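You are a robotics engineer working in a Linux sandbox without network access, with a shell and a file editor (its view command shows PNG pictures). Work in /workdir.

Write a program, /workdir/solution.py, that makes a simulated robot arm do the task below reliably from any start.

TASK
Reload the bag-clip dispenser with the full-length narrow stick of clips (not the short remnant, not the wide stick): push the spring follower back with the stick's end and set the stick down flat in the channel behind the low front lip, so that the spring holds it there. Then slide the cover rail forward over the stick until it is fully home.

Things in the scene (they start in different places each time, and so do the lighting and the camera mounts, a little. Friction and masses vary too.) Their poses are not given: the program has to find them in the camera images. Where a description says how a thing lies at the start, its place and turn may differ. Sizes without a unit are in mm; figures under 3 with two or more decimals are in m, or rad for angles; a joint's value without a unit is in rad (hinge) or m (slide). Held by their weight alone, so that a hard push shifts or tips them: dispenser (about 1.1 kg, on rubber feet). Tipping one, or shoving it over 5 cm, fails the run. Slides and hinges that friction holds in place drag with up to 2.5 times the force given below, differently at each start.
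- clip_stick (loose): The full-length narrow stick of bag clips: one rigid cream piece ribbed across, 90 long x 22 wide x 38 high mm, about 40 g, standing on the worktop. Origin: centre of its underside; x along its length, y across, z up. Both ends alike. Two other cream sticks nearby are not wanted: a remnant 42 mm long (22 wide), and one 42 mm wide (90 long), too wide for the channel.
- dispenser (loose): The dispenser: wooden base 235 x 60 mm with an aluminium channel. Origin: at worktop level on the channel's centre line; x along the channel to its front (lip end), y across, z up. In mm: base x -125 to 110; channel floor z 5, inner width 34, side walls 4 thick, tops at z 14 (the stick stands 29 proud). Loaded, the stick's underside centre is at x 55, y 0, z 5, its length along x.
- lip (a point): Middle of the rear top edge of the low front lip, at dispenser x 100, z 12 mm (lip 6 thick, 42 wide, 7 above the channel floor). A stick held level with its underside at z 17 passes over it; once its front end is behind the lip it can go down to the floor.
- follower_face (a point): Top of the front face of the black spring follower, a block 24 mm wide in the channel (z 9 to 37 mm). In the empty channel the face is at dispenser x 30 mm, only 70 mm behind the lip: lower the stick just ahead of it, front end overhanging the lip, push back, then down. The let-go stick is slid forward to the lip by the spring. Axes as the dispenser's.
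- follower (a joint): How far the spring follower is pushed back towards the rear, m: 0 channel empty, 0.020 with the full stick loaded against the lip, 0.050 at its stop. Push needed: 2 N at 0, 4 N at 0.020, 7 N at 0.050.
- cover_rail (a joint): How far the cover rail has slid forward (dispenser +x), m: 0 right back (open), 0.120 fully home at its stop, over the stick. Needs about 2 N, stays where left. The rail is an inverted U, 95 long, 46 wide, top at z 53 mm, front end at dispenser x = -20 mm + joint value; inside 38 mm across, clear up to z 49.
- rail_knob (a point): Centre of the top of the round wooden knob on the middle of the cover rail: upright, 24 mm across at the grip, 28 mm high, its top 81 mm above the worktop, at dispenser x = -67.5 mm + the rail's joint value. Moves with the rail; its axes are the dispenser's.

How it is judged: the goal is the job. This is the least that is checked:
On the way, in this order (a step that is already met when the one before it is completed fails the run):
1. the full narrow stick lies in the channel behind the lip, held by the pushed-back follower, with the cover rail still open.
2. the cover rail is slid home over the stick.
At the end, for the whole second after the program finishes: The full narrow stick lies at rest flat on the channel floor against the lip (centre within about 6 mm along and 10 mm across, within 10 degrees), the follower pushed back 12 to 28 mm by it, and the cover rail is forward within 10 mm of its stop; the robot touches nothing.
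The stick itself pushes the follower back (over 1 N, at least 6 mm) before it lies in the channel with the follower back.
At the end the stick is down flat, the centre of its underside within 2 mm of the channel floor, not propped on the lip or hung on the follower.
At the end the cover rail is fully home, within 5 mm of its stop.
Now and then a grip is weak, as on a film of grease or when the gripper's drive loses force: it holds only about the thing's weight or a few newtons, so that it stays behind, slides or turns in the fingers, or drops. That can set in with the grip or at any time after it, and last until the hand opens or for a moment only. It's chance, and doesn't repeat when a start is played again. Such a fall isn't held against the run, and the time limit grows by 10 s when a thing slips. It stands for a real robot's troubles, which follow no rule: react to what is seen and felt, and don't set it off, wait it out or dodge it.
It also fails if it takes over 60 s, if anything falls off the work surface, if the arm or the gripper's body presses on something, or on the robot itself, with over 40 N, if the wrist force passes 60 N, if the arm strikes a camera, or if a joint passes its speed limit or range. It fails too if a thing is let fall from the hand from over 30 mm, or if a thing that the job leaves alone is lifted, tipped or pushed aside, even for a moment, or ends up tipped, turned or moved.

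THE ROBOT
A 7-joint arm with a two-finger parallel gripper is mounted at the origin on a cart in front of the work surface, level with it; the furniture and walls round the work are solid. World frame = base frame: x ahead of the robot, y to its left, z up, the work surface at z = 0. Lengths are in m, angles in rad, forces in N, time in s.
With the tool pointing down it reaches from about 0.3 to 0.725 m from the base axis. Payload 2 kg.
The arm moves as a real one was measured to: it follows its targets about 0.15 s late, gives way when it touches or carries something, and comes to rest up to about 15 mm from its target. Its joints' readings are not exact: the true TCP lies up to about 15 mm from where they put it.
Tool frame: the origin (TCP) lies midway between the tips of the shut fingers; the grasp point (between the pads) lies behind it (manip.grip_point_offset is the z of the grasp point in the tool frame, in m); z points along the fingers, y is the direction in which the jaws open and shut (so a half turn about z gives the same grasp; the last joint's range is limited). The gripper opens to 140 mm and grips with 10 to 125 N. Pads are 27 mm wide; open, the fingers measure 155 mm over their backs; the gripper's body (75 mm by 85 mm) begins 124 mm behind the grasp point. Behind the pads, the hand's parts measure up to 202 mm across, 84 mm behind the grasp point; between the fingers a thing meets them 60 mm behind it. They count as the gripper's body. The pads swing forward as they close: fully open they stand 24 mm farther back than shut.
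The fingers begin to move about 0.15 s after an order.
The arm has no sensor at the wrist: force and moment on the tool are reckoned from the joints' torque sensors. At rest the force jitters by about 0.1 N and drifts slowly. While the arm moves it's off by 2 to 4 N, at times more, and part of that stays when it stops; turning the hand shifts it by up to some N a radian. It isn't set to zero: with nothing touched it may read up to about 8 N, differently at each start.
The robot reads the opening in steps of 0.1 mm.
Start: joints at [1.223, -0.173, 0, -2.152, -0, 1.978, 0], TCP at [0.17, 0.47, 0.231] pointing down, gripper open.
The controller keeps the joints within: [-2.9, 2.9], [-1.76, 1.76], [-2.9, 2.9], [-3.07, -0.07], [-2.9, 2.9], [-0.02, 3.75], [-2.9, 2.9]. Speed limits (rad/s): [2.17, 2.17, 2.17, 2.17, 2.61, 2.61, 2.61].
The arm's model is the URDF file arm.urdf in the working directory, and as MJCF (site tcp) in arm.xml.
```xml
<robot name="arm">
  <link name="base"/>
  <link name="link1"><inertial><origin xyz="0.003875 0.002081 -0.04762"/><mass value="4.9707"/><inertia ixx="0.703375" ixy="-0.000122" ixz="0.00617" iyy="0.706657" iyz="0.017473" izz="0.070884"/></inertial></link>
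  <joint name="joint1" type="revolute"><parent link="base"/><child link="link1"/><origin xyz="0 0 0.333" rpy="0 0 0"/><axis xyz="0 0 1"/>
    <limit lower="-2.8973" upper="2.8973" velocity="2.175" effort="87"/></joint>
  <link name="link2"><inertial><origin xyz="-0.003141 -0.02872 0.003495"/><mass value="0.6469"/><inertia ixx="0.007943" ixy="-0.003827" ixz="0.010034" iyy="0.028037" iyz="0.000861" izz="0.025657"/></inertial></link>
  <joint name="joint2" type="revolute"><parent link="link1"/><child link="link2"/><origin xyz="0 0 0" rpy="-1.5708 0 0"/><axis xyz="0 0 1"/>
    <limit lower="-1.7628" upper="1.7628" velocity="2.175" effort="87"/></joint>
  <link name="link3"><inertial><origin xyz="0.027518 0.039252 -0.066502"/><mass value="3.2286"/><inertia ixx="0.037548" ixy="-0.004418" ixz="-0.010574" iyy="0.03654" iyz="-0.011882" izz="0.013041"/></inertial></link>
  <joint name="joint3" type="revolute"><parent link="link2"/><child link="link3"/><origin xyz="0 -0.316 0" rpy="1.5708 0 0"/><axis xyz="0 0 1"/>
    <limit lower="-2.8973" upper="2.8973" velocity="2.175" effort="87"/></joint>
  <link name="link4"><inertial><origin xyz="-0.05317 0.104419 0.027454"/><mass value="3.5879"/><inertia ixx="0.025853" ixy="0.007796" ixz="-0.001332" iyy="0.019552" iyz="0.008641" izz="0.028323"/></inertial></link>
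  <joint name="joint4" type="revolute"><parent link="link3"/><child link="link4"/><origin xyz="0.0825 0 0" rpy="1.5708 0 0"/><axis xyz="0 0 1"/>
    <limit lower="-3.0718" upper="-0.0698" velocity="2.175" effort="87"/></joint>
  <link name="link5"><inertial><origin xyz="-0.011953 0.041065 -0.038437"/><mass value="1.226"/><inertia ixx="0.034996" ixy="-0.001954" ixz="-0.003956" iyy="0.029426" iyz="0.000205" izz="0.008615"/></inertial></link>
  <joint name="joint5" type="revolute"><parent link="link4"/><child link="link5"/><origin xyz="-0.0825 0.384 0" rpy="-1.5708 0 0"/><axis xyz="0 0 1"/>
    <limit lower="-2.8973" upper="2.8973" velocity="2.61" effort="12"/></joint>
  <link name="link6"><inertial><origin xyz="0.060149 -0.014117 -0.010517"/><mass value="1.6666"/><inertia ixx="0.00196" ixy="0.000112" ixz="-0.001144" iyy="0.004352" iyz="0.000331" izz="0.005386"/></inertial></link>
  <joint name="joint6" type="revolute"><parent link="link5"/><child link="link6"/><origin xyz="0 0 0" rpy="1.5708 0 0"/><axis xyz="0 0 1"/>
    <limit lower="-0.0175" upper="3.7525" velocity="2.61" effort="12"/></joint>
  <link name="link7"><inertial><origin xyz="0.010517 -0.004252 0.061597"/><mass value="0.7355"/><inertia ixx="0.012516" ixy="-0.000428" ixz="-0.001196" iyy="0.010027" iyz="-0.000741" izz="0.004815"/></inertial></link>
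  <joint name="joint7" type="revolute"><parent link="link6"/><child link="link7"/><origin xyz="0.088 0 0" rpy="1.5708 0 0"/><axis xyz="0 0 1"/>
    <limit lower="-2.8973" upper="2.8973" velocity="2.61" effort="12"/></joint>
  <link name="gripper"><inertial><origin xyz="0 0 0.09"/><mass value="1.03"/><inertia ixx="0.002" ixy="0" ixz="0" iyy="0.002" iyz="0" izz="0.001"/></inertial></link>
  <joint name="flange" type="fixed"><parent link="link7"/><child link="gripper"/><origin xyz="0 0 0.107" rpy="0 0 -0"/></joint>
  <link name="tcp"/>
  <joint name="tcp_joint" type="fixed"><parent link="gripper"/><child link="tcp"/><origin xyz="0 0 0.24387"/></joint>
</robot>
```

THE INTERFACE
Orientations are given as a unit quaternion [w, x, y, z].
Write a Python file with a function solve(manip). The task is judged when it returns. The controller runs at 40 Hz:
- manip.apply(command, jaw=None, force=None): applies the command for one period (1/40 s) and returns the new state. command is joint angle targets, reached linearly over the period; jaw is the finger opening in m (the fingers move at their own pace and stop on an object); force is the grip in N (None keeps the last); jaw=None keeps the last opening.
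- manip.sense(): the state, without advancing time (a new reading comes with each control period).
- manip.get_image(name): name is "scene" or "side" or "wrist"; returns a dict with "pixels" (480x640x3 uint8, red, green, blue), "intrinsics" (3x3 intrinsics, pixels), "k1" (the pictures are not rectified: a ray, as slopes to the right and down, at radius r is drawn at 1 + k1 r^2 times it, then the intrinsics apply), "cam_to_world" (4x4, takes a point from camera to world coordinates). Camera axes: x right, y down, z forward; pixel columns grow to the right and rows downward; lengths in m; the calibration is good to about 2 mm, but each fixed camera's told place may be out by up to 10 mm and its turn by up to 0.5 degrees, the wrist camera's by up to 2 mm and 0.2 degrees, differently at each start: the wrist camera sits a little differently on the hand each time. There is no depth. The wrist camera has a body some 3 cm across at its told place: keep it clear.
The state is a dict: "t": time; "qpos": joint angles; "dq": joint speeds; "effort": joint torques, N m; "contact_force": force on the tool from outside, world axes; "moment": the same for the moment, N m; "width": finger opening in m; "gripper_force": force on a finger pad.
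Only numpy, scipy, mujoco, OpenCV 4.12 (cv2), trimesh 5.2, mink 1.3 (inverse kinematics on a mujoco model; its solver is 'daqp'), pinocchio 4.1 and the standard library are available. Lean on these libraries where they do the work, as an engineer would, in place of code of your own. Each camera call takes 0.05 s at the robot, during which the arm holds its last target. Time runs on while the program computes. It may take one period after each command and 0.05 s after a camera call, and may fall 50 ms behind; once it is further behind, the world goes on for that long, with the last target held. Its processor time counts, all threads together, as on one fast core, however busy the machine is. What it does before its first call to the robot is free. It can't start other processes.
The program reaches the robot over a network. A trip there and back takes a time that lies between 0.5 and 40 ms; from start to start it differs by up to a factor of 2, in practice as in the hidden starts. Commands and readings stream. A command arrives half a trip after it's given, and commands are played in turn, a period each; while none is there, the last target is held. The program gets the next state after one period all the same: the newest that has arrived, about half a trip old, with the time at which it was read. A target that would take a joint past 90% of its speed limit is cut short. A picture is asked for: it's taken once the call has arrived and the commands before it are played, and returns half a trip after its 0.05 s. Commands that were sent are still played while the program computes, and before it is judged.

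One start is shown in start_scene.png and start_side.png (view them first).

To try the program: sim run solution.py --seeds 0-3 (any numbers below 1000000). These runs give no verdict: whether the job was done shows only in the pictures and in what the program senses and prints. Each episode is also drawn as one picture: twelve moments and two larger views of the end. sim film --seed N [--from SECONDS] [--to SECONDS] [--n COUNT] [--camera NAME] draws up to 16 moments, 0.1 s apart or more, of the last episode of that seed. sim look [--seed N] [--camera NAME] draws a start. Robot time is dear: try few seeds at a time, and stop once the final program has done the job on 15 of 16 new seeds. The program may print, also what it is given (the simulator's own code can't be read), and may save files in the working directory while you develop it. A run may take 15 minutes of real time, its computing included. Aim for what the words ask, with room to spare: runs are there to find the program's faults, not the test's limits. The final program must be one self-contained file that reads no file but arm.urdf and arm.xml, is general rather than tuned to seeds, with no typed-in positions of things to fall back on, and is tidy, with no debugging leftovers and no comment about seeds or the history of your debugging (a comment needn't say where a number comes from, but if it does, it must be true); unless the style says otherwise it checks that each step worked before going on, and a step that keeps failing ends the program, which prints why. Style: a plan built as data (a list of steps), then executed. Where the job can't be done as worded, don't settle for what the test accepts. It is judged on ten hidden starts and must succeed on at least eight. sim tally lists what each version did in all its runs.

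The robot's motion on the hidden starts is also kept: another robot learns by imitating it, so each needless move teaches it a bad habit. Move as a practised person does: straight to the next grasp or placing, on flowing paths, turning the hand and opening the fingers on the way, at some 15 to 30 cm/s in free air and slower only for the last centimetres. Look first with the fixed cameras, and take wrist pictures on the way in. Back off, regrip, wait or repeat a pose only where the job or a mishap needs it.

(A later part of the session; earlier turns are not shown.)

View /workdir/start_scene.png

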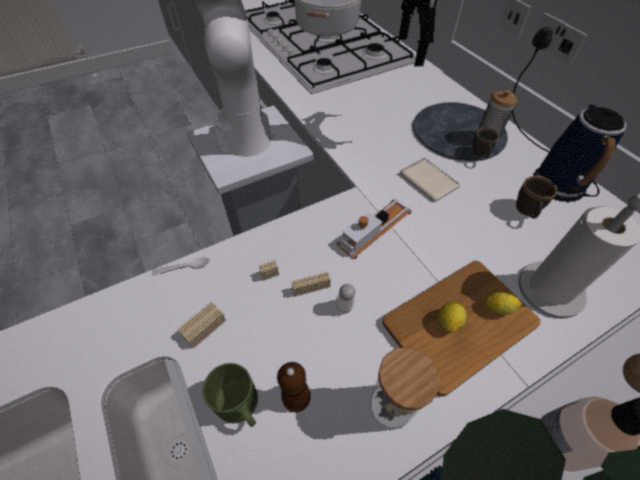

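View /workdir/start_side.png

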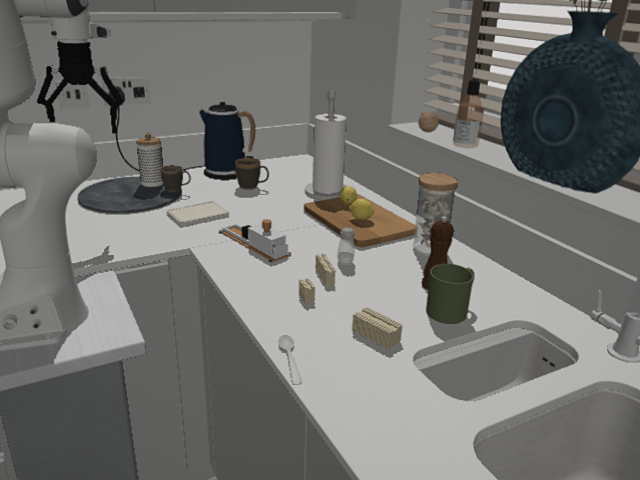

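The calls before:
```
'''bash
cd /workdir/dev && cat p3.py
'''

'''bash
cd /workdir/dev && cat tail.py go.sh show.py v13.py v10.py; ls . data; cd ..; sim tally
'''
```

```text
# ---------------------------------------------------------------- what is known about the job

OPENING, WIDE_OPENING = 48 * MM, 118 * MM            # to take the stick across, and by its ends
GRIP_HEIGHT = 19 * MM                                # fingertips above the stick's underside
PAD_RETREAT = 8.5 * MM                               # fingertips behind the TCP when open to the stick's length
HOVER_Z, TRAVEL_Z, KNOB_GRIP_Z = 110 * MM, 128 * MM, 59 * MM

# The middle of the stick's underside on its way in, in the dispenser's frame.
ENTRY_X, ENTRY_Z = FOLLOWER_X + STICK[0] / 2 + 7 * MM, 25 * MM
PUSHED_X, PUSHED_Z = LIP_X - STICK[0] / 2 - 4 * MM, 17 * MM
LOADED_X = LIP_X - STICK[0] / 2


class Job:
    """The arm, and what is known about the things."""

    def __init__(self, manip):
        self.arm = Arm(manip)
        self.overview = None            # the scene camera's first picture
        self.dispenser = None
        self.dispenser_seen = False     # by the wrist camera
        self.stick = None               # its pose where it rests
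        self.stick_seen = False         # by the wrist camera, since it last moved
        self.held = None                # its pose in the hand, as the wrist camera sees it
        self.other_sticks = []          # places of the sticks that are to be left alone
        self.ruled_out = []             # places where the wrist camera found some other stick
        self.disturbed = False          # the stick has been handled, so it may lie any way
        self.loaded = False
        self.bearing_down = 13.0        # N, on the knob

    def toppled(self):
        return self.stick[2, 2] < 0.9

    def stick_in_dispenser(self):
        return np.linalg.inv(self.dispenser.pose) @ self.stick

    def in_channel(self):
        T = self.stick_in_dispenser()
        return not self.toppled() and abs(T[0, 0]) > 0.97 and abs(T[1, 3]) < 12 * MM and 45 * MM < T[0, 3] < 125 * MM

    def behind_lip(self):
        return self.in_channel() and self.stick_in_dispenser()[0, 3] < LOADED_X + 6 * MM

    def run_holding(self, seconds, size=STICK[1], thing="stick"):
        lost = self.arm.run(seconds, lambda: self.arm.state["width"] < size - 7 * MM)
        require(not lost, f"the {thing} slipped out of the fingers")

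    def reach_down(self):
        """Finish the strokes, unless the fingers come down on something."""
        free = self.arm.feel()
        require(not self.arm.finish(lambda: self.arm.feel() > free + 12, settle=0.0), "the fingers met something")

    def hand_for(self, x, z):
        """Hand (xy, z, yaw, pitch) that holds the stick level, the middle of its underside at (x, 0, z)."""
        yaw, pitch = heading(self.dispenser.pose), -slope(self.held)
        position = self.dispenser.point(x, 0, z + STICK[2] / 2) - carry(frame(yaw=yaw, pitch=pitch), self.held[:3, 3])
        return position[:2], position[2], reachable_yaw(position, yaw), pitch

    def held_in_dispenser(self, view):
        """Where the middle of the held stick's underside is, in the dispenser's frame."""
        place = carry(np.linalg.inv(self.dispenser.pose) @ view.hand @ self.held, np.array([0, 0, -STICK[2] / 2]))
        trace("note", rel=place * 1e3)
        return place

    def check_grip(self, view, allowed, covered=0.0):
        """See whether the stick has slid in the fingers, and go on from there if by less than `allowed`."""
        expected = view.hand @ self.held
        T, agreement = fit_stick(view, expected, [0.01, 0.001, 0.005, 0.005, 0.06, 0.005], (24, 12, 6, 3), covered)
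        moved = np.linalg.inv(expected) @ T
        shift = moved[:3, 3] * [1, 0, 1]
        require(agreement > 0.5 and abs(slope(moved)) < 0.08, "the stick turned in the fingers")
        if abs(shift[0]) > 2 * MM or abs(shift[2]) > 3.2 * MM:
            self.held = self.held @ frame(shift)
            require(np.linalg.norm(shift) < allowed and -11 * MM < self.held[2, 3] < 8 * MM,
                    "the stick slid in the fingers")

    def sight_dispenser(self, view):
        if self.dispenser_seen:
            seen, agreement = fit_dispenser(view, self.dispenser, 0.005, reaches=(20, 12, 8, 4, 3))
        else:
            _, guess = best_dispenser(view, [*self.dispenser.pose[:2, 3], heading(self.dispenser.pose)] + NEARBY)
            seen, agreement = fit_dispenser(view, guess, 0.008, 0.008)
        require(agreement > 0.45, "the wrist camera does not find the dispenser")
        self.dispenser, self.dispenser_seen = seen, True

    def knob_grip(self, rail):
        """Hand (xy, z) at the knob. The held stick showed how far the camera puts things off centre."""
        position = self.dispenser.point(KNOB_X + rail, -self.held[1, 3], KNOB_GRIP_Z)
        return position[:2], position[2]


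def is_among(T, places):
    return any(apart(T, place) < 30 * MM for place in places)


def bearing(xy):
    return np.arctan2(xy[1], xy[0])


def reachable_yaw(xy, yaw):
    """This heading as the hand's yaw within the last joint's range at this place."""
    return bearing(xy) + wrap(yaw - bearing(xy))


def nearest_line(yaw, near):
    """Of the two headings along the line `yaw`, the one nearer to `near`."""
    return near + wrap(2 * (yaw - near)) / 2


def grasp_yaw(job):
    """Across a standing stick, the way round that needs the least turning; along a toppled one."""
    xy, dispenser = job.stick[:2, 3], job.dispenser.pose
    if job.toppled():
        return nearest_line(heading(job.stick) + np.pi / 2, (bearing(xy) + job.arm.goal[3]) / 2)
    loading = reachable_yaw(dispenser[:2, 3], heading(dispenser))
    options = [reachable_yaw(xy, heading(job.stick) + turn) for turn in (0, np.pi)]
    return min((yaw for yaw in options if abs(yaw - bearing(xy)) < 2.6),
               key=lambda yaw: abs(yaw - job.arm.goal[3]) + abs(yaw - loading))


def facing(T, yaw):
    """The same stick, with its x turned to the end that lies toward this heading."""
    return T if np.cos(heading(T) - yaw) > 0 else T @ frame(yaw=np.pi)


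# ---------------------------------------------------------------- the steps

def survey(job):
    """Find the dispenser, and the stick whose silhouette agrees best in both fixed cameras."""
    views = [job.arm.look(camera) for camera in ("scene", "side")]
    job.overview = job.overview or views[0]
    score, job.dispenser = search_dispenser(views[0])
    require(score > 1.6, "the dispenser is not to be seen")
    rated = [stick for view in views for stick in rate_sticks(view)]
    wanted = [T for T, merit in rated if merit > -0.1 and not is_among(T, job.ruled_out)]
    require(wanted, "the full narrow stick is not to be seen")
    job.stick = max(wanted, key=lambda T: sum(merit for U, merit in rated if apart(T, U) < 40 * MM))
    job.other_sticks = [T for T, _ in rated if apart(T, job.stick) > 40 * MM]
    trace("survey", rated=rated, score=score)


def reach_stick(job):
    """Go over the stick and measure it with the wrist camera."""
    arm = job.arm
    arm.jaw = WIDE_OPENING if job.toppled() else OPENING
    z = HOVER_Z + max(job.stick[2, 3] - 40 * MM, 0)
    arm.run(arm.glide(job.stick[:2, 3], z, grasp_yaw(job), 0.0, ramp=0.5) - 0.15)
    view = arm.look()
    near = [T for T in stick_guesses(view, FALLEN if job.disturbed else STANDING) if apart(T, job.stick) < 45 * MM]
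    tilt = 0.1 if job.disturbed else 0.01
    spread = [0.01, 0.01, 0.008, 0.1, tilt, tilt]
    T, agreement = fit_stick(view, near[0], spread, (8, 4, 3)) if near else (None, 0.0)
    if agreement < 0.8:
        T, agreement = max((T, agreement), fit_stick(view, job.stick, spread, (36, 18, 8, 4, 3)), key=lambda f: f[1])
    if agreement < 0.7 and not job.disturbed:
        job.ruled_out.append(job.stick)
    require(agreement >= (0.55 if job.disturbed else 0.7), "the wrist camera does not find the full narrow stick there")
    job.stick, job.stick_seen = T, True
    if job.disturbed:
        rest_stick(job, view)


def rest_stick(job, view):
    """Sharpen the pose of a stick that has been let go, from what it must be resting on."""
    if job.toppled():
        job.stick = top_side_out(view, job.stick)
        return
    if np.linalg.norm(job.stick[:2, 3] - job.dispenser.point(ENTRY_X, 0, 0)[:2]) < 70 * MM:
        job.sight_dispenser(view)
    T = facing(job.stick_in_dispenser(), 0.0)
    x, y, z = T[:3, 3]
    if job.in_channel() and x < LIP_X and z < 38 * MM:
        rise = 0.0 if job.behind_lip() else np.arcsin(LIP_HEIGHT / (LIP_X + STICK[0] / 2 - x))
        guess = job.dispenser.pose @ frame((x, y, FLOOR_Z + STICK[2] / 2 + STICK[0] / 2 * rise), heading(T), -rise)
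        covered = FOLLOWER_TOP - FLOOR_Z if x < ENTRY_X else 0.0
        job.stick, _ = fit_stick(view, guess, [0.005, 0.005, 0.001, 0.05, 0.01, 0.01], covered=covered)
    elif job.stick[2, 3] < STICK[2] / 2 + 6 * MM:
        job.stick = frame(job.stick[:3, 3], heading(job.stick))


def grasp_stick(job):
    arm = job.arm
    stick = facing(job.stick, arm.goal[3])
    tips = carry(stick, np.array([0, 0, GRIP_HEIGHT - STICK[2] / 2]))
    arm.jaw, job.disturbed, job.stick_seen = OPENING, True, False
    arm.glide(tips[:2], None, nearest_line(heading(stick), arm.goal[3]), slope(stick), ramp=0.28)
    arm.glide(z=tips[2], speed=0.17, ramp=0.5)
    job.reach_down()
    require(abs(arm.grip(50) - STICK[1]) < 4 * MM, "the fingers did not close on the stick")
    view = arm.look()
    centre = carry(np.linalg.inv(view.hand), stick[:3, 3]) * [1, 0, 1]
    covered = FOLLOWER_TOP - FLOOR_Z if job.in_channel() and job.stick_in_dispenser()[0, 3] < ENTRY_X else 0.0
    T, agreement = fit_stick(view, view.hand @ frame(centre), [0.004, 0.003, 0.002, 0.01, 0.005, 0.005],
                             covered=covered)
    require(agreement > 0.5, "the stick does not sit in the fingers as meant")
    job.held = np.linalg.inv(view.hand) @ T
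    trace("note", held=job.held[:3, 3] * 1e3, centre=centre * 1e3)


def carry_stick(job):
    arm = job.arm
    arm.glide(z=TRAVEL_Z, speed=0.25)
    xy, _, yaw, pitch = job.hand_for(ENTRY_X, ENTRY_Z)
    job.run_holding(arm.glide(xy, None, yaw, pitch, ramp=0.55, after=0.35) - 0.15)
    view = arm.look()
    job.dispenser.follower = 0.0
    job.sight_dispenser(view)
    job.check_grip(view, allowed=15 * MM)


def enter_channel(job):
    """Bring the stick level just ahead of the follower, its front end over the lip."""
    arm = job.arm
    xy, z, yaw, pitch = job.hand_for(ENTRY_X, ENTRY_Z)
    arm.glide(xy, None, yaw, pitch, ramp=0.3)
    job.run_holding(arm.glide(z=z, speed=0.17, ramp=0.5))
    view = arm.look()
    job.dispenser.follower = 0.0
    job.sight_dispenser(view)
    job.held_in_dispenser(view)
    job.check_grip(view, allowed=10 * MM)


def push_follower(job):
    """Push ever more slowly, and slanting down: the follower is damped and the dispenser slides easily."""
    arm = job.arm
    xy, z, yaw, pitch = job.hand_for(PUSHED_X, PUSHED_Z)
    arm.glide(arm.goal[:2] + 0.45 * (xy - arm.goal[:2]), ramp=0.4)
    end = arm.glide(xy, z, yaw, pitch, speed=0.016, ramp=0.4)
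    job.run_holding(0.3)
    arm.load = -3.0 * job.dispenser.pose[:3, 0]
    job.run_holding(end - 0.3)
    job.dispenser.follower = FOLLOWER_X + STICK[0] / 2 - PUSHED_X
    for _ in range(4):
        view = arm.look()
        job.sight_dispenser(view)
        job.check_grip(view, allowed=6 * MM, covered=FOLLOWER_TOP - PUSHED_Z)
        if job.held_in_dispenser(view)[0] < LOADED_X - 1.5 * MM:
            return
        xy, z, _, _ = job.hand_for(PUSHED_X - MM, PUSHED_Z)
        job.run_holding(arm.glide(xy, z, speed=0.008, ramp=0.25) + 0.1)
    raise StepFailed("the follower does not go back far enough")


def set_down(job):
    """Aim below the floor, so that the arm's give presses the stick flat."""
    arm = job.arm
    xy, floor, _, _ = job.hand_for(PUSHED_X, FLOOR_Z)
    arm.pressing = True
    arm.glide(xy, ramp=0.2)
    job.run_holding(arm.glide(z=floor - 8 * MM, speed=0.035, ramp=0.3) + 0.05)
    view = arm.look()
    job.check_grip(view, allowed=0.0, covered=FOLLOWER_TOP - FLOOR_Z)
    require(job.held_in_dispenser(view)[2] < FLOOR_Z + 2.5 * MM, "the stick stopped above the channel's floor")


def release_stick(job):
    """Let the spring take the stick to the lip, and see on the way up that it has."""
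    arm = job.arm
    arm.run(arm.lift_off(OPENING, job.knob_grip(0)[1] + 7 * MM) - 0.1)
    view = arm.look()
    job.dispenser.follower = FOLLOWER_X + STICK[0] / 2 - LOADED_X
    job.sight_dispenser(view)
    seat = job.dispenser.pose @ frame((LOADED_X, 0, FLOOR_Z + STICK[2] / 2))
    job.stick, agreement = fit_stick(view, seat, [0.01, 0.005, 0.005, 0.05, 0.02, 0.01], covered=FOLLOWER_TOP - FLOOR_Z)
    off = np.abs(carry(np.linalg.inv(seat), job.stick[:3, 3]))
    require(agreement > 0.6 and (off < [4 * MM, 8 * MM, 5 * MM]).all(), "the stick is not seated")
    job.loaded = True


def grip_knob(job):
    """The open fingers pass either side of the knob."""
    arm = job.arm
    xy, z = job.knob_grip(job.dispenser.rail)
    end = arm.glide(xy, speed=0.22, ramp=0.45)
    arm.glide(z=z, speed=0.12, ramp=0.25, after=end - 0.5)
    job.reach_down()
    require(abs(arm.grip(30) - KNOB_WIDTH) < 4 * MM, "the fingers did not close on the knob")


def slide_rail(job):
    """Bear down on the knob: the rail may drag more than the dispenser's own weight can hold."""
    arm, start = job.arm, job.dispenser
    arm.pressing = True
    arm.load = 3.0 * start.pose[:3, 0] - [0, 0, job.bearing_down]
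    arm.glide(job.knob_grip(RAIL_TRAVEL + 2 * MM)[0], speed=0.09, ramp=0.5, after=0.1)
    if start.rail < 50 * MM:
        job.run_holding(0.65, KNOB_WIDTH, "knob")
        shift, score = slide_search(arm.look(), start.pose, REAR_END_CUES, np.arange(-20, 60) * MM)
        trace("note", shift=shift * 1e3, sc=score * 10)
        if shift > 10 * MM and score > 0.3:
            job.bearing_down += 5.0
            raise StepFailed("the dispenser slides along with the rail")
    job.run_holding(arm.time_left + 0.1, KNOB_WIDTH, "knob")


def leave_knob(job):
    """Let go and draw back to where the wrist camera sees both the knob and the base's rear end."""
    arm = job.arm
    arm.relax()
    arm.run(0.1)
    arm.lift_off(OPENING, TRAVEL_Z)
    arm.glide(arm.goal[:2] - 20 * MM * job.dispenser.pose[:2, 0], ramp=0.25)
    arm.finish(settle=0.0)
    seen, sureness = measure_rail(arm.look(), job.dispenser)
    require(sureness > 0.3, "the wrist camera does not find the rail")
    job.dispenser = seen


def confirm_home(job):
    require(job.dispenser.rail > RAIL_TRAVEL - 1.5 * MM, "the rail is not home")


# ---------------------------------------------------------------- steps for mishaps

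def put_down(job):
    """Lower whatever is still in the fingers onto what is under it, and lift the hand clear."""
    arm = job.arm
    width = arm.state["width"]
    holding = arm.jaw == 0.0 and width > 15 * MM
    if holding:
        lowest = job.dispenser.pose[2, 3] + (GRIP_HEIGHT if width < OPENING else 0.0)
        if arm.goal[2] > HOVER_Z and width < OPENING:
            arm.glide(job.hand_for(ENTRY_X, ENTRY_Z)[0], ramp=0.3)
            arm.run(arm.glide(z=80 * MM, speed=0.15, ramp=0.3))
        arm.touch_down(lowest)
    end = arm.lift_off(min(width + 26 * MM, 0.14) if holding else arm.jaw, TRAVEL_Z)
    arm.run(max(end - 0.4, 0.0))
    arm.jaw, job.stick_seen = 80 * MM, False
    arm.glide(pitch=0.0, ramp=0.3)
    arm.finish()


def find_stick_again(job):
    """Try each camera in turn; then step aside, in case the hand hides the stick, and try once more."""
    arm = job.arm
    for attempt in range(2):
        for camera in ("wrist", "scene", "side"):
            view = arm.look(camera)
            for guess in stick_guesses(view, FALLEN):
                if not is_among(guess, job.other_sticks):
                    T, agreement = fit_stick(view, guess, [0.005, 0.005, 0.005, 0.1, 0.1, 0.1], (6, 4, 3))
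                    if agreement > 0.6:
                        job.stick = T
                        return
        if attempt == 0:
            arm.glide(arm.goal[:2] * 0.45 / np.linalg.norm(arm.goal[:2]), 0.22)
            arm.finish()
    raise StepFailed("the stick is not to be seen")


def take_by_ends(job, height):
    """Close on the ends of a toppled stick, the fingertips `height` above its centre along the hand's z."""
    arm = job.arm
    yaw, pitch = nearest_line(heading(job.stick) + np.pi / 2, arm.goal[3]), arm.goal[4]
    tcp = job.stick[:3, 3] + (height - PAD_RETREAT) * frame(yaw=yaw, pitch=pitch)[:3, 2]
    arm.jaw, job.stick_seen = WIDE_OPENING, False
    arm.glide(tcp[:2], yaw=yaw, ramp=0.4)
    arm.glide(z=tcp[2], speed=0.15, ramp=0.5)
    job.reach_down()
    require(abs(arm.grip(30) - STICK[0]) < 6 * MM, "the fingers did not close on the stick's ends")


def move_to_free_spot(job):
    """Lay a toppled stick in the open, pointing at the robot, so that the hand can lean to both its sides."""
    arm = job.arm
    spot = free_spot(job.overview, job.dispenser.point(KNOB_X, 0, 0))
    take_by_ends(job, -2 * MM)
    yaw = nearest_line(bearing(spot) + np.pi / 2, np.clip(arm.goal[3], bearing(spot) - 2, bearing(spot) + 2))
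    arm.glide(z=HOVER_Z, speed=0.25)
    end = arm.glide(spot, yaw=yaw, ramp=0.5, after=0.35)
    arm.glide(z=18 * MM, speed=0.2, after=end - 0.3)
    job.run_holding(arm.time_left, STICK[0])
    arm.touch_down(-8 * MM)
    arm.lift_off(WIDE_OPENING, HOVER_Z)
    job.stick = frame((*spot, STICK[1] / 2), yaw + np.pi / 2, roll=np.pi / 2)


def stand_up(job):
    """Take the stick with the hand leaning 45 degrees toward its top, and lean as far the other way."""
    arm = job.arm
    yaw = nearest_line(heading(job.stick) + np.pi / 2, arm.goal[3])
    lean = np.pi / 4 * np.sign(job.stick[:2, 2] @ [np.cos(yaw), np.sin(yaw)])
    ready = job.stick[:3, 3] + 40 * MM * frame(yaw=yaw, pitch=lean)[:3, 2]
    arm.glide(ready[:2], ready[2], yaw, lean, speed=0.15)
    arm.finish(settle=0.1)
    job.stick, agreement = fit_stick(arm.look(), job.stick, [0.008, 0.008, 0.008, 0.03, 0.03, 0.03], (30, 15, 8, 4, 3))
    require(agreement > 0.5, "the wrist camera does not find the stick from the side")
    take_by_ends(job, 4 * MM)
    start = arm.goal
    arm.glide(z=start[2] + 32 * MM, speed=0.15, ramp=0.3)
    job.run_holding(arm.glide(pitch=-lean, after=0.3), STICK[0])
    arm.touch_down(start[2] - 8 * MM)
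    arm.lift_off(WIDE_OPENING, HOVER_Z)
    job.stick = frame((*start[:2], STICK[2] / 2), heading(job.stick))
    arm.run(arm.glide(pitch=0.0) - 0.6)


def press_flat(job):
    """Press a stick that is already behind the lip down with the shut fingers, and feel its height."""
    arm = job.arm
    top = job.dispenser.point(0, 0, FLOOR_Z + STICK[2])[2]
    arm.jaw, arm.force = 6 * MM, 30
    arm.glide(job.stick[:2, 3], ramp=0.3)
    arm.run(arm.glide(z=top + 14 * MM, speed=0.15))
    arm.pressing = True
    arm.glide(z=top - 11 * MM, speed=0.035, ramp=0.25)
    arm.finish()
    trace("note", above=(arm.hand()[2, 3] - top) * 1e3)
    require(arm.hand()[2, 3] < top + 2.5 * MM, "the stick does not go down flat")
    arm.run(arm.glide(z=top + 6 * MM, ramp=0.15))
    release_stick(job)


# ---------------------------------------------------------------- the plan

@dataclass(frozen=True)
class Step:
    action: Callable
    needed: Callable = lambda job: True
    on_failure: str = "recover stick"


def unloaded(job):
    return not job.loaded


PLAN = [
    Step(survey, on_failure="survey again"),
    Step(reach_stick, on_failure="survey again"),
    Step(grasp_stick, unloaded),
    Step(carry_stick, lambda job: unloaded(job) and not job.in_channel()),
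    Step(enter_channel, unloaded),
    Step(push_follower, unloaded),
    Step(set_down, unloaded),
    Step(release_stick, unloaded),
    Step(grip_knob, on_failure="regrip knob"),
    Step(slide_rail, on_failure="regrip knob"),
    Step(leave_knob, on_failure="regrip knob"),
    Step(confirm_home, on_failure="slide on"),
]


def plan_from(action):
    return PLAN[[step.action for step in PLAN].index(action):]


# What takes the place of the rest of the plan when a step fails.
REMEDIES = {
    "survey again": PLAN,
    "recover stick": [
        Step(put_down),
        Step(find_stick_again),
        Step(reach_stick),
        Step(move_to_free_spot, Job.toppled),
        Step(reach_stick, lambda job: not job.stick_seen),
        Step(stand_up, Job.toppled),
        Step(reach_stick, lambda job: not job.stick_seen),
        Step(press_flat, Job.behind_lip),
        *plan_from(grasp_stick),
    ],
    "regrip knob": [Step(leave_knob, on_failure="regrip knob"), *plan_from(grip_knob)],
    "slide on": plan_from(grip_knob),
}
MOST_TRIES = 3


def solve(manip):
    job, steps, failures = Job(manip), deque(PLAN), Counter()
    while steps:
        step = steps.popleft()
        if not step.needed(job):
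            continue
        name = step.action.__name__
        trace("step", name=name)
        try:
            step.action(job)
        except StepFailed as complaint:
            job.arm.halt()
            failures[name] += 1
            if failures[name] == MOST_TRIES:
                print(f"Giving up: {name} failed {MOST_TRIES} times, last because {complaint}.")
                return
            print(f"{name} failed: {complaint}. Next: {step.on_failure}.")
            steps = deque(REMEDIES[step.on_failure])
    print("The stick is loaded and the rail is home.")
```

```text

# ---- recording harness
import pickle, time
_solve=solve; REC=dict(shots=[],ticks=[],fits=[],steps=[],states=[]); _M=[None]
class _Rec:
    def __init__(s,m): s.m=m; s.grip_point_offset=m.grip_point_offset
    def sense(s): return s.m.sense()
    def apply(s,*a):
        if FAULTS:
            step,when,dur,jaw=FAULTS[0]; hit=[x for x in REC['steps'] if x[1]==step]
            if hit:
                dt=s.m.sense()['t']-hit[0][0]-when
                if dt>dur or (dt>0 and a[1]>0.03): FAULTS.pop(0)
                elif dt>0: a=(a[0],jaw,a[2])
        r=s.m.apply(*a); REC['states'].append((a,r)); return r
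    def get_image(s,n):
        r=s.m.get_image(n); REC['shots'].append((n,r,s.m.sense())); return r
def trace(kind,**k):
    t=_M[0].sense()['t'] if kind!='tick' else 0
    f=lambda v:np.array2string(np.asarray(v,float),precision=1,suppress_small=True,max_line_width=200)
    if kind=='tick': REC['ticks'].append(k)
    elif kind=='step': REC['steps'].append((t,k['name'],len(REC['ticks']))); print('%.2f'%t,k['name'])
    elif kind=='note': print('     ',{a:f(b) for a,b in k.items()})
    elif kind=='fit': REC['fits'].append(([j for j,s in enumerate(REC['shots']) if s[1]['pixels'] is k['view'].pixels][0],kind,k['uv'],k['e']))
    elif kind in('stick','disp') and REC['steps'][-1][1]!='survey':
        s=k.get('state')
        print('      %s#%d %.2f'%(kind,REC['fits'][-1][0],k['agree']),f(k['x']*1e3),*([f(s.pose[:3,3]*1e3),'rail %.1f'%(s.rail*1e3)] if s else []))
def solve(manip):
    _M[0]=manip
    try: _solve(_Rec(manip))
    finally:
        n='%d'%(time.time_ns()//1000%10**10); print('REC',n); pickle.dump(REC,open('/workdir/data/run_%s.pkl'%n,'wb'))
#!/bin/bash
cd /workdir; cat dev/p1.py dev/p2.py dev/p3.py dev/tail.py > dev/trial.py; echo "FAULTS=[$2]" >> dev/trial.py
sim run dev/trial.py --seeds $1 > dev/last.log; echo "== $1 $2" >> dev/all.log; cat dev/last.log >> dev/all.log
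awk '/^seed [0-9]+:/{s=$2;sub(":","",s)} /REC/{system("mv data/run_"$2".pkl data/s"s".pkl")}' dev/last.log
import sys
from v5 import *
def pics(R,idx=None):
    o=[]
    for i,(n,im,s) in enumerate(R['shots']):
        if idx is None and i<3 or idx is not None and i not in idx: continue
        a=cv2.resize(im['pixels'],None,fx=2,fy=2,interpolation=cv2.INTER_CUBIC)
        for j,k,uv,e in R['fits']:
            if j==i:
                for p,r in zip(uv,e): cv2.circle(a,tuple(np.round(p*2+0.5).astype(int)),2,(0,255,0) if abs(r)<0.7 else (0,100,255) if abs(r)<1.5 else (255,0,0),-1)
        a=a[:800,520:840].copy() if n=='wrist' else cv2.resize(a[300:700,360:880],None,fx=2,fy=2);cv2.putText(a,'%d t%.1f'%(i,s['t']),(5,20),0,0.7,(255,0,255),2);o.append(a)
    rows=[[]]
    for a in o:
        if sum(b.shape[1] for b in rows[-1])+a.shape[1]>2100: rows.append([])
        rows[-1].append(a)
    return [np.pad(np.hstack(r),((0,0),(0,2100-sum(b.shape[1] for b in r)),(0,0))) for r in rows]
def plots(R):
    T=R['ticks'];P=np.array([t['now'][:3] for t in T]);H=np.array([t['hand'][:3,3] for t in T]);S=[s[1] for s in R['states']];F=np.array([s['contact_force'] for s in S])
    t=np.array([s['t'] for s in S]);sp=np.linalg.norm(np.diff(H,axis=0),axis=1)/np.diff(t)
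    o=np.vstack([plot(np.clip((H-np.r_[P[:3],P[:-3]])*1e3,-10,10),w=2100,name='err'),plot(F-F[0],w=2100,name='F'),plot(np.c_[np.r_[0,sp],H[:,2],[s['width'] for s in S],[s['gripper_force']/200 for s in S]],w=2100,name='speed z width grip')])
    for tt,n,i in R['steps']:
        x=int(i*2100/len(T));cv2.line(o,(x,0),(x,600),(150,150,150));cv2.putText(o,n,(x,35),0,0.45,(0,0,0))
    return o
if __name__=='__main__':
    o=[]
    for s in sys.argv[2:]:
        R=pickle.load(open('../data/s%s.pkl'%s,'rb'))
        if 'i' in sys.argv[1]: o+=pics(R)
        if 'p' in sys.argv[1]: o.append(plots(R))
    save('../pics/a.png',np.vstack(o))
from show import *
import types,sys
np.set_printoptions(precision=1,suppress=True,linewidth=220)
def mod(log):
    src=''.join(open(f).read() for f in('p1.py','p2.py','p3.py'))
    if log: src=src.replace("self.tint = cv2.transform(rgb, np.array([[1, -1, 0], [0, 1, -1]]) / worktop)","self.tint=cv2.merge([red,yellow])")
    S=types.ModuleType('S');sys.modules['S']=S;exec(src,S.__dict__);S.trace=lambda *a,**k:0;return S
for log in (0,1):
  S=mod(log);print()
  for s in range(12):
    R=pickle.load(open('../data/s%d.pkl'%s,'rb'));W=[x for x in R['shots'] if x[0]=='wrist'];W=[x for x in W if x[2]['t']>1]
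    T0=fk(R['shots'][0][2]['qpos'])@S.TOOL_DOWN;c2h=np.linalg.inv(np.array([[0.0001,0.9786,0.2057,-0.0682],[-1,0.0001,-0.0003,0.0139],[-0.0003,-0.2057,0.9786,-0.2248],[0,0,0,1]]))@S.TOOL_DOWN
    v=S.View(W[0][1],c2h);g=[T for T in S.stick_guesses(v,S.STANDING) if S.apart(T,v.hand)<.05]
    if not g: print(s,'none');continue
    T,a=S.fit_stick(v,g[0],[.01,.01,.008,.1,.01,.01],(8,4,3));o=[T[2,3]*1e3-19]
    v=S.View(W[1][1],c2h);c=S.carry(np.linalg.inv(v.hand),T[:3,3])*[1,0,1];T,a2=S.fit_stick(v,v.hand@S.frame(c),[.004,.003,.01,.01,.005,.005]);o.append(T[2,3]*1e3-19);h=np.linalg.inv(v.hand)@T
    for x in W[2:4]:
        if abs(x[2]['width']-.02)<.002:
            v=S.View(x[1],c2h);U,_=S.fit_stick(v,v.hand@h,[.01,.001,.005,.005,.06,.005]);o.append((np.linalg.inv(v.hand@h)@U)[2,3]*1e3)
    print(s,'%.2f %.2f'%(a,a2),np.array(o))
R=pickle.load(open('../data/s9.pkl','rb'));F=np.array([x[1]['contact_force'][2] for x in R['states']]);print([R['ticks'][i]['hand'][2,3]*1e3 for i in (F.argmax()+6,len(F)-1)])
from common import *
import os,time,types
S=types.ModuleType('S');import sys;sys.modules['S']=S;exec(''.join(open(f).read() for f in('p1.py','p2.py','p3.py')),S.__dict__)
LAST={};S.trace=lambda k,**a:LAST.update({k:a})
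os.chdir('/workdir');ims=[]
class M:
    def __init__(s,d): s.d=d
    def sense(s): return s.d['state']
    def get_image(s,n): return s.d[n]
for k,f in enumerate(sorted(glob.glob('data/start_*'))):
    d=pickle.load(open(f,'rb'));j=S.Job(M(d));t=time.process_time()
    try: S.survey(j)
    except S.StepFailed as e: print(k,e);continue
    t=time.process_time()-t
    r=LAST['survey']['rated'];spot=S.free_spot(j.overview,j.dispenser.point(S.KNOB_X,0,0))
    print(k,'%d ms'%(t*1e3),['%.2f'%m for T,m in r if S.apart(T,j.stick)<.04],['%.2f'%m for T,m in r if S.apart(T,j.stick)>=.04])
    v=j.overview;im=v.pixels.copy();P=lambda p:np.round(v.project(p)).astype(np.int32)
    cv2.circle(im,tuple(P(j.stick[:3,3])),3,(255,0,0),-1);cv2.polylines(im,[P(S.carry(j.dispenser.pose,np.array([[110,30,5],[110,-30,5],[-125,-30,5],[-125,30,5],[110,30,5],[55,0,5]])*1e-3))],False,(0,255,0));cv2.circle(im,tuple(P(np.r_[spot,0])),3,(0,0,255),-1)
    im=im[150:350,160:460].copy();cv2.putText(im,str(k),(2,14),0,.5,(255,255,0));ims.append(im)
ims+=[0*im]*(-len(ims)%7);save('pics/a.png',np.vstack([np.hstack(ims[i:i+7]) for i in range(0,len(ims),7)]))
.:
all.log
common.py
ctl.py
ctl2.py
ctl3.py
exp2.py
explore.py
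fake.py
fr.py
fr2.py
go.sh
grab.py
last.log
new.py
old.py
p1.py
p2.py
p3.py
plant.npy
plant.py
plant3.npy
show.py
sysid.py
sysid2.py
sysid3.py
tail.py
trial.py
trial2.py
v1.py
v10.py
v11.py
v12.py
v13.py
v2.py
v3.py
v4.py
v5.py
v6.py
v7.py
v8.py
v9.py
vis.py
versions 1-1: 8 runs
version 2, dev/grab.py: 42 runs, on seeds 8-49; peak wrist force 0 N, highest fall 0 mm, largest shift of a thing to be left alone 1 mm
version 3, dev/explore.py: 3 runs, on seeds 0-2; peak wrist force 5 N, highest fall 0 mm, largest shift of a thing to be left alone 1 mm
version 4, dev/trial.py: 3 runs, on seeds 0-2; peak wrist force 21 N, highest fall 1 mm, largest shift of a thing to be left alone 1 mm
version 5, dev/trial2.py: 2 runs, on seeds 0-1; peak wrist force 6 N, highest fall 0 mm, largest shift of a thing to be left alone 1 mm
version 6, dev/trial.py: 6 runs, on seeds 0-5; peak wrist force 10 N, highest fall 0 mm, largest shift of a thing to be left alone 1 mm
version 7, dev/trial.py: 4 runs, on seeds 3,5-7; peak wrist force 14 N, highest fall 1 mm, largest shift of a thing to be left alone 15 mm
version 8, dev/trial.py: 2 runs, on seeds 5-6; peak wrist force 13 N, highest fall 0 mm, largest shift of a thing to be left alone 1 mm
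version 9, dev/trial.py: 2 runs, on seeds 8-9; peak wrist force 4 N, highest fall 71 mm, largest shift of a thing to be left alone 1 mm
version 10, dev/trial.py: 2 runs, on seeds 10-11; peak wrist force 4 N, highest fall 36 mm, largest shift of a thing to be left alone 1 mm
version 11, dev/trial.py: 1 runs, on seeds 8; peak wrist force 19 N, highest fall 0 mm, largest shift of a thing to be left alone 1 mm
version 12, dev/trial.py: 1 runs, on seeds 9; peak wrist force 40 N, highest fall 72 mm, largest shift of a thing to be left alone 1 mm
version 13, dev/trial.py: 1 runs, on seeds 10; peak wrist force 13 N, highest fall 0 mm, largest shift of a thing to be left alone 1 mm
The program as it stands hasn't run.
ls: cannot access 'data': No such file or directory
```

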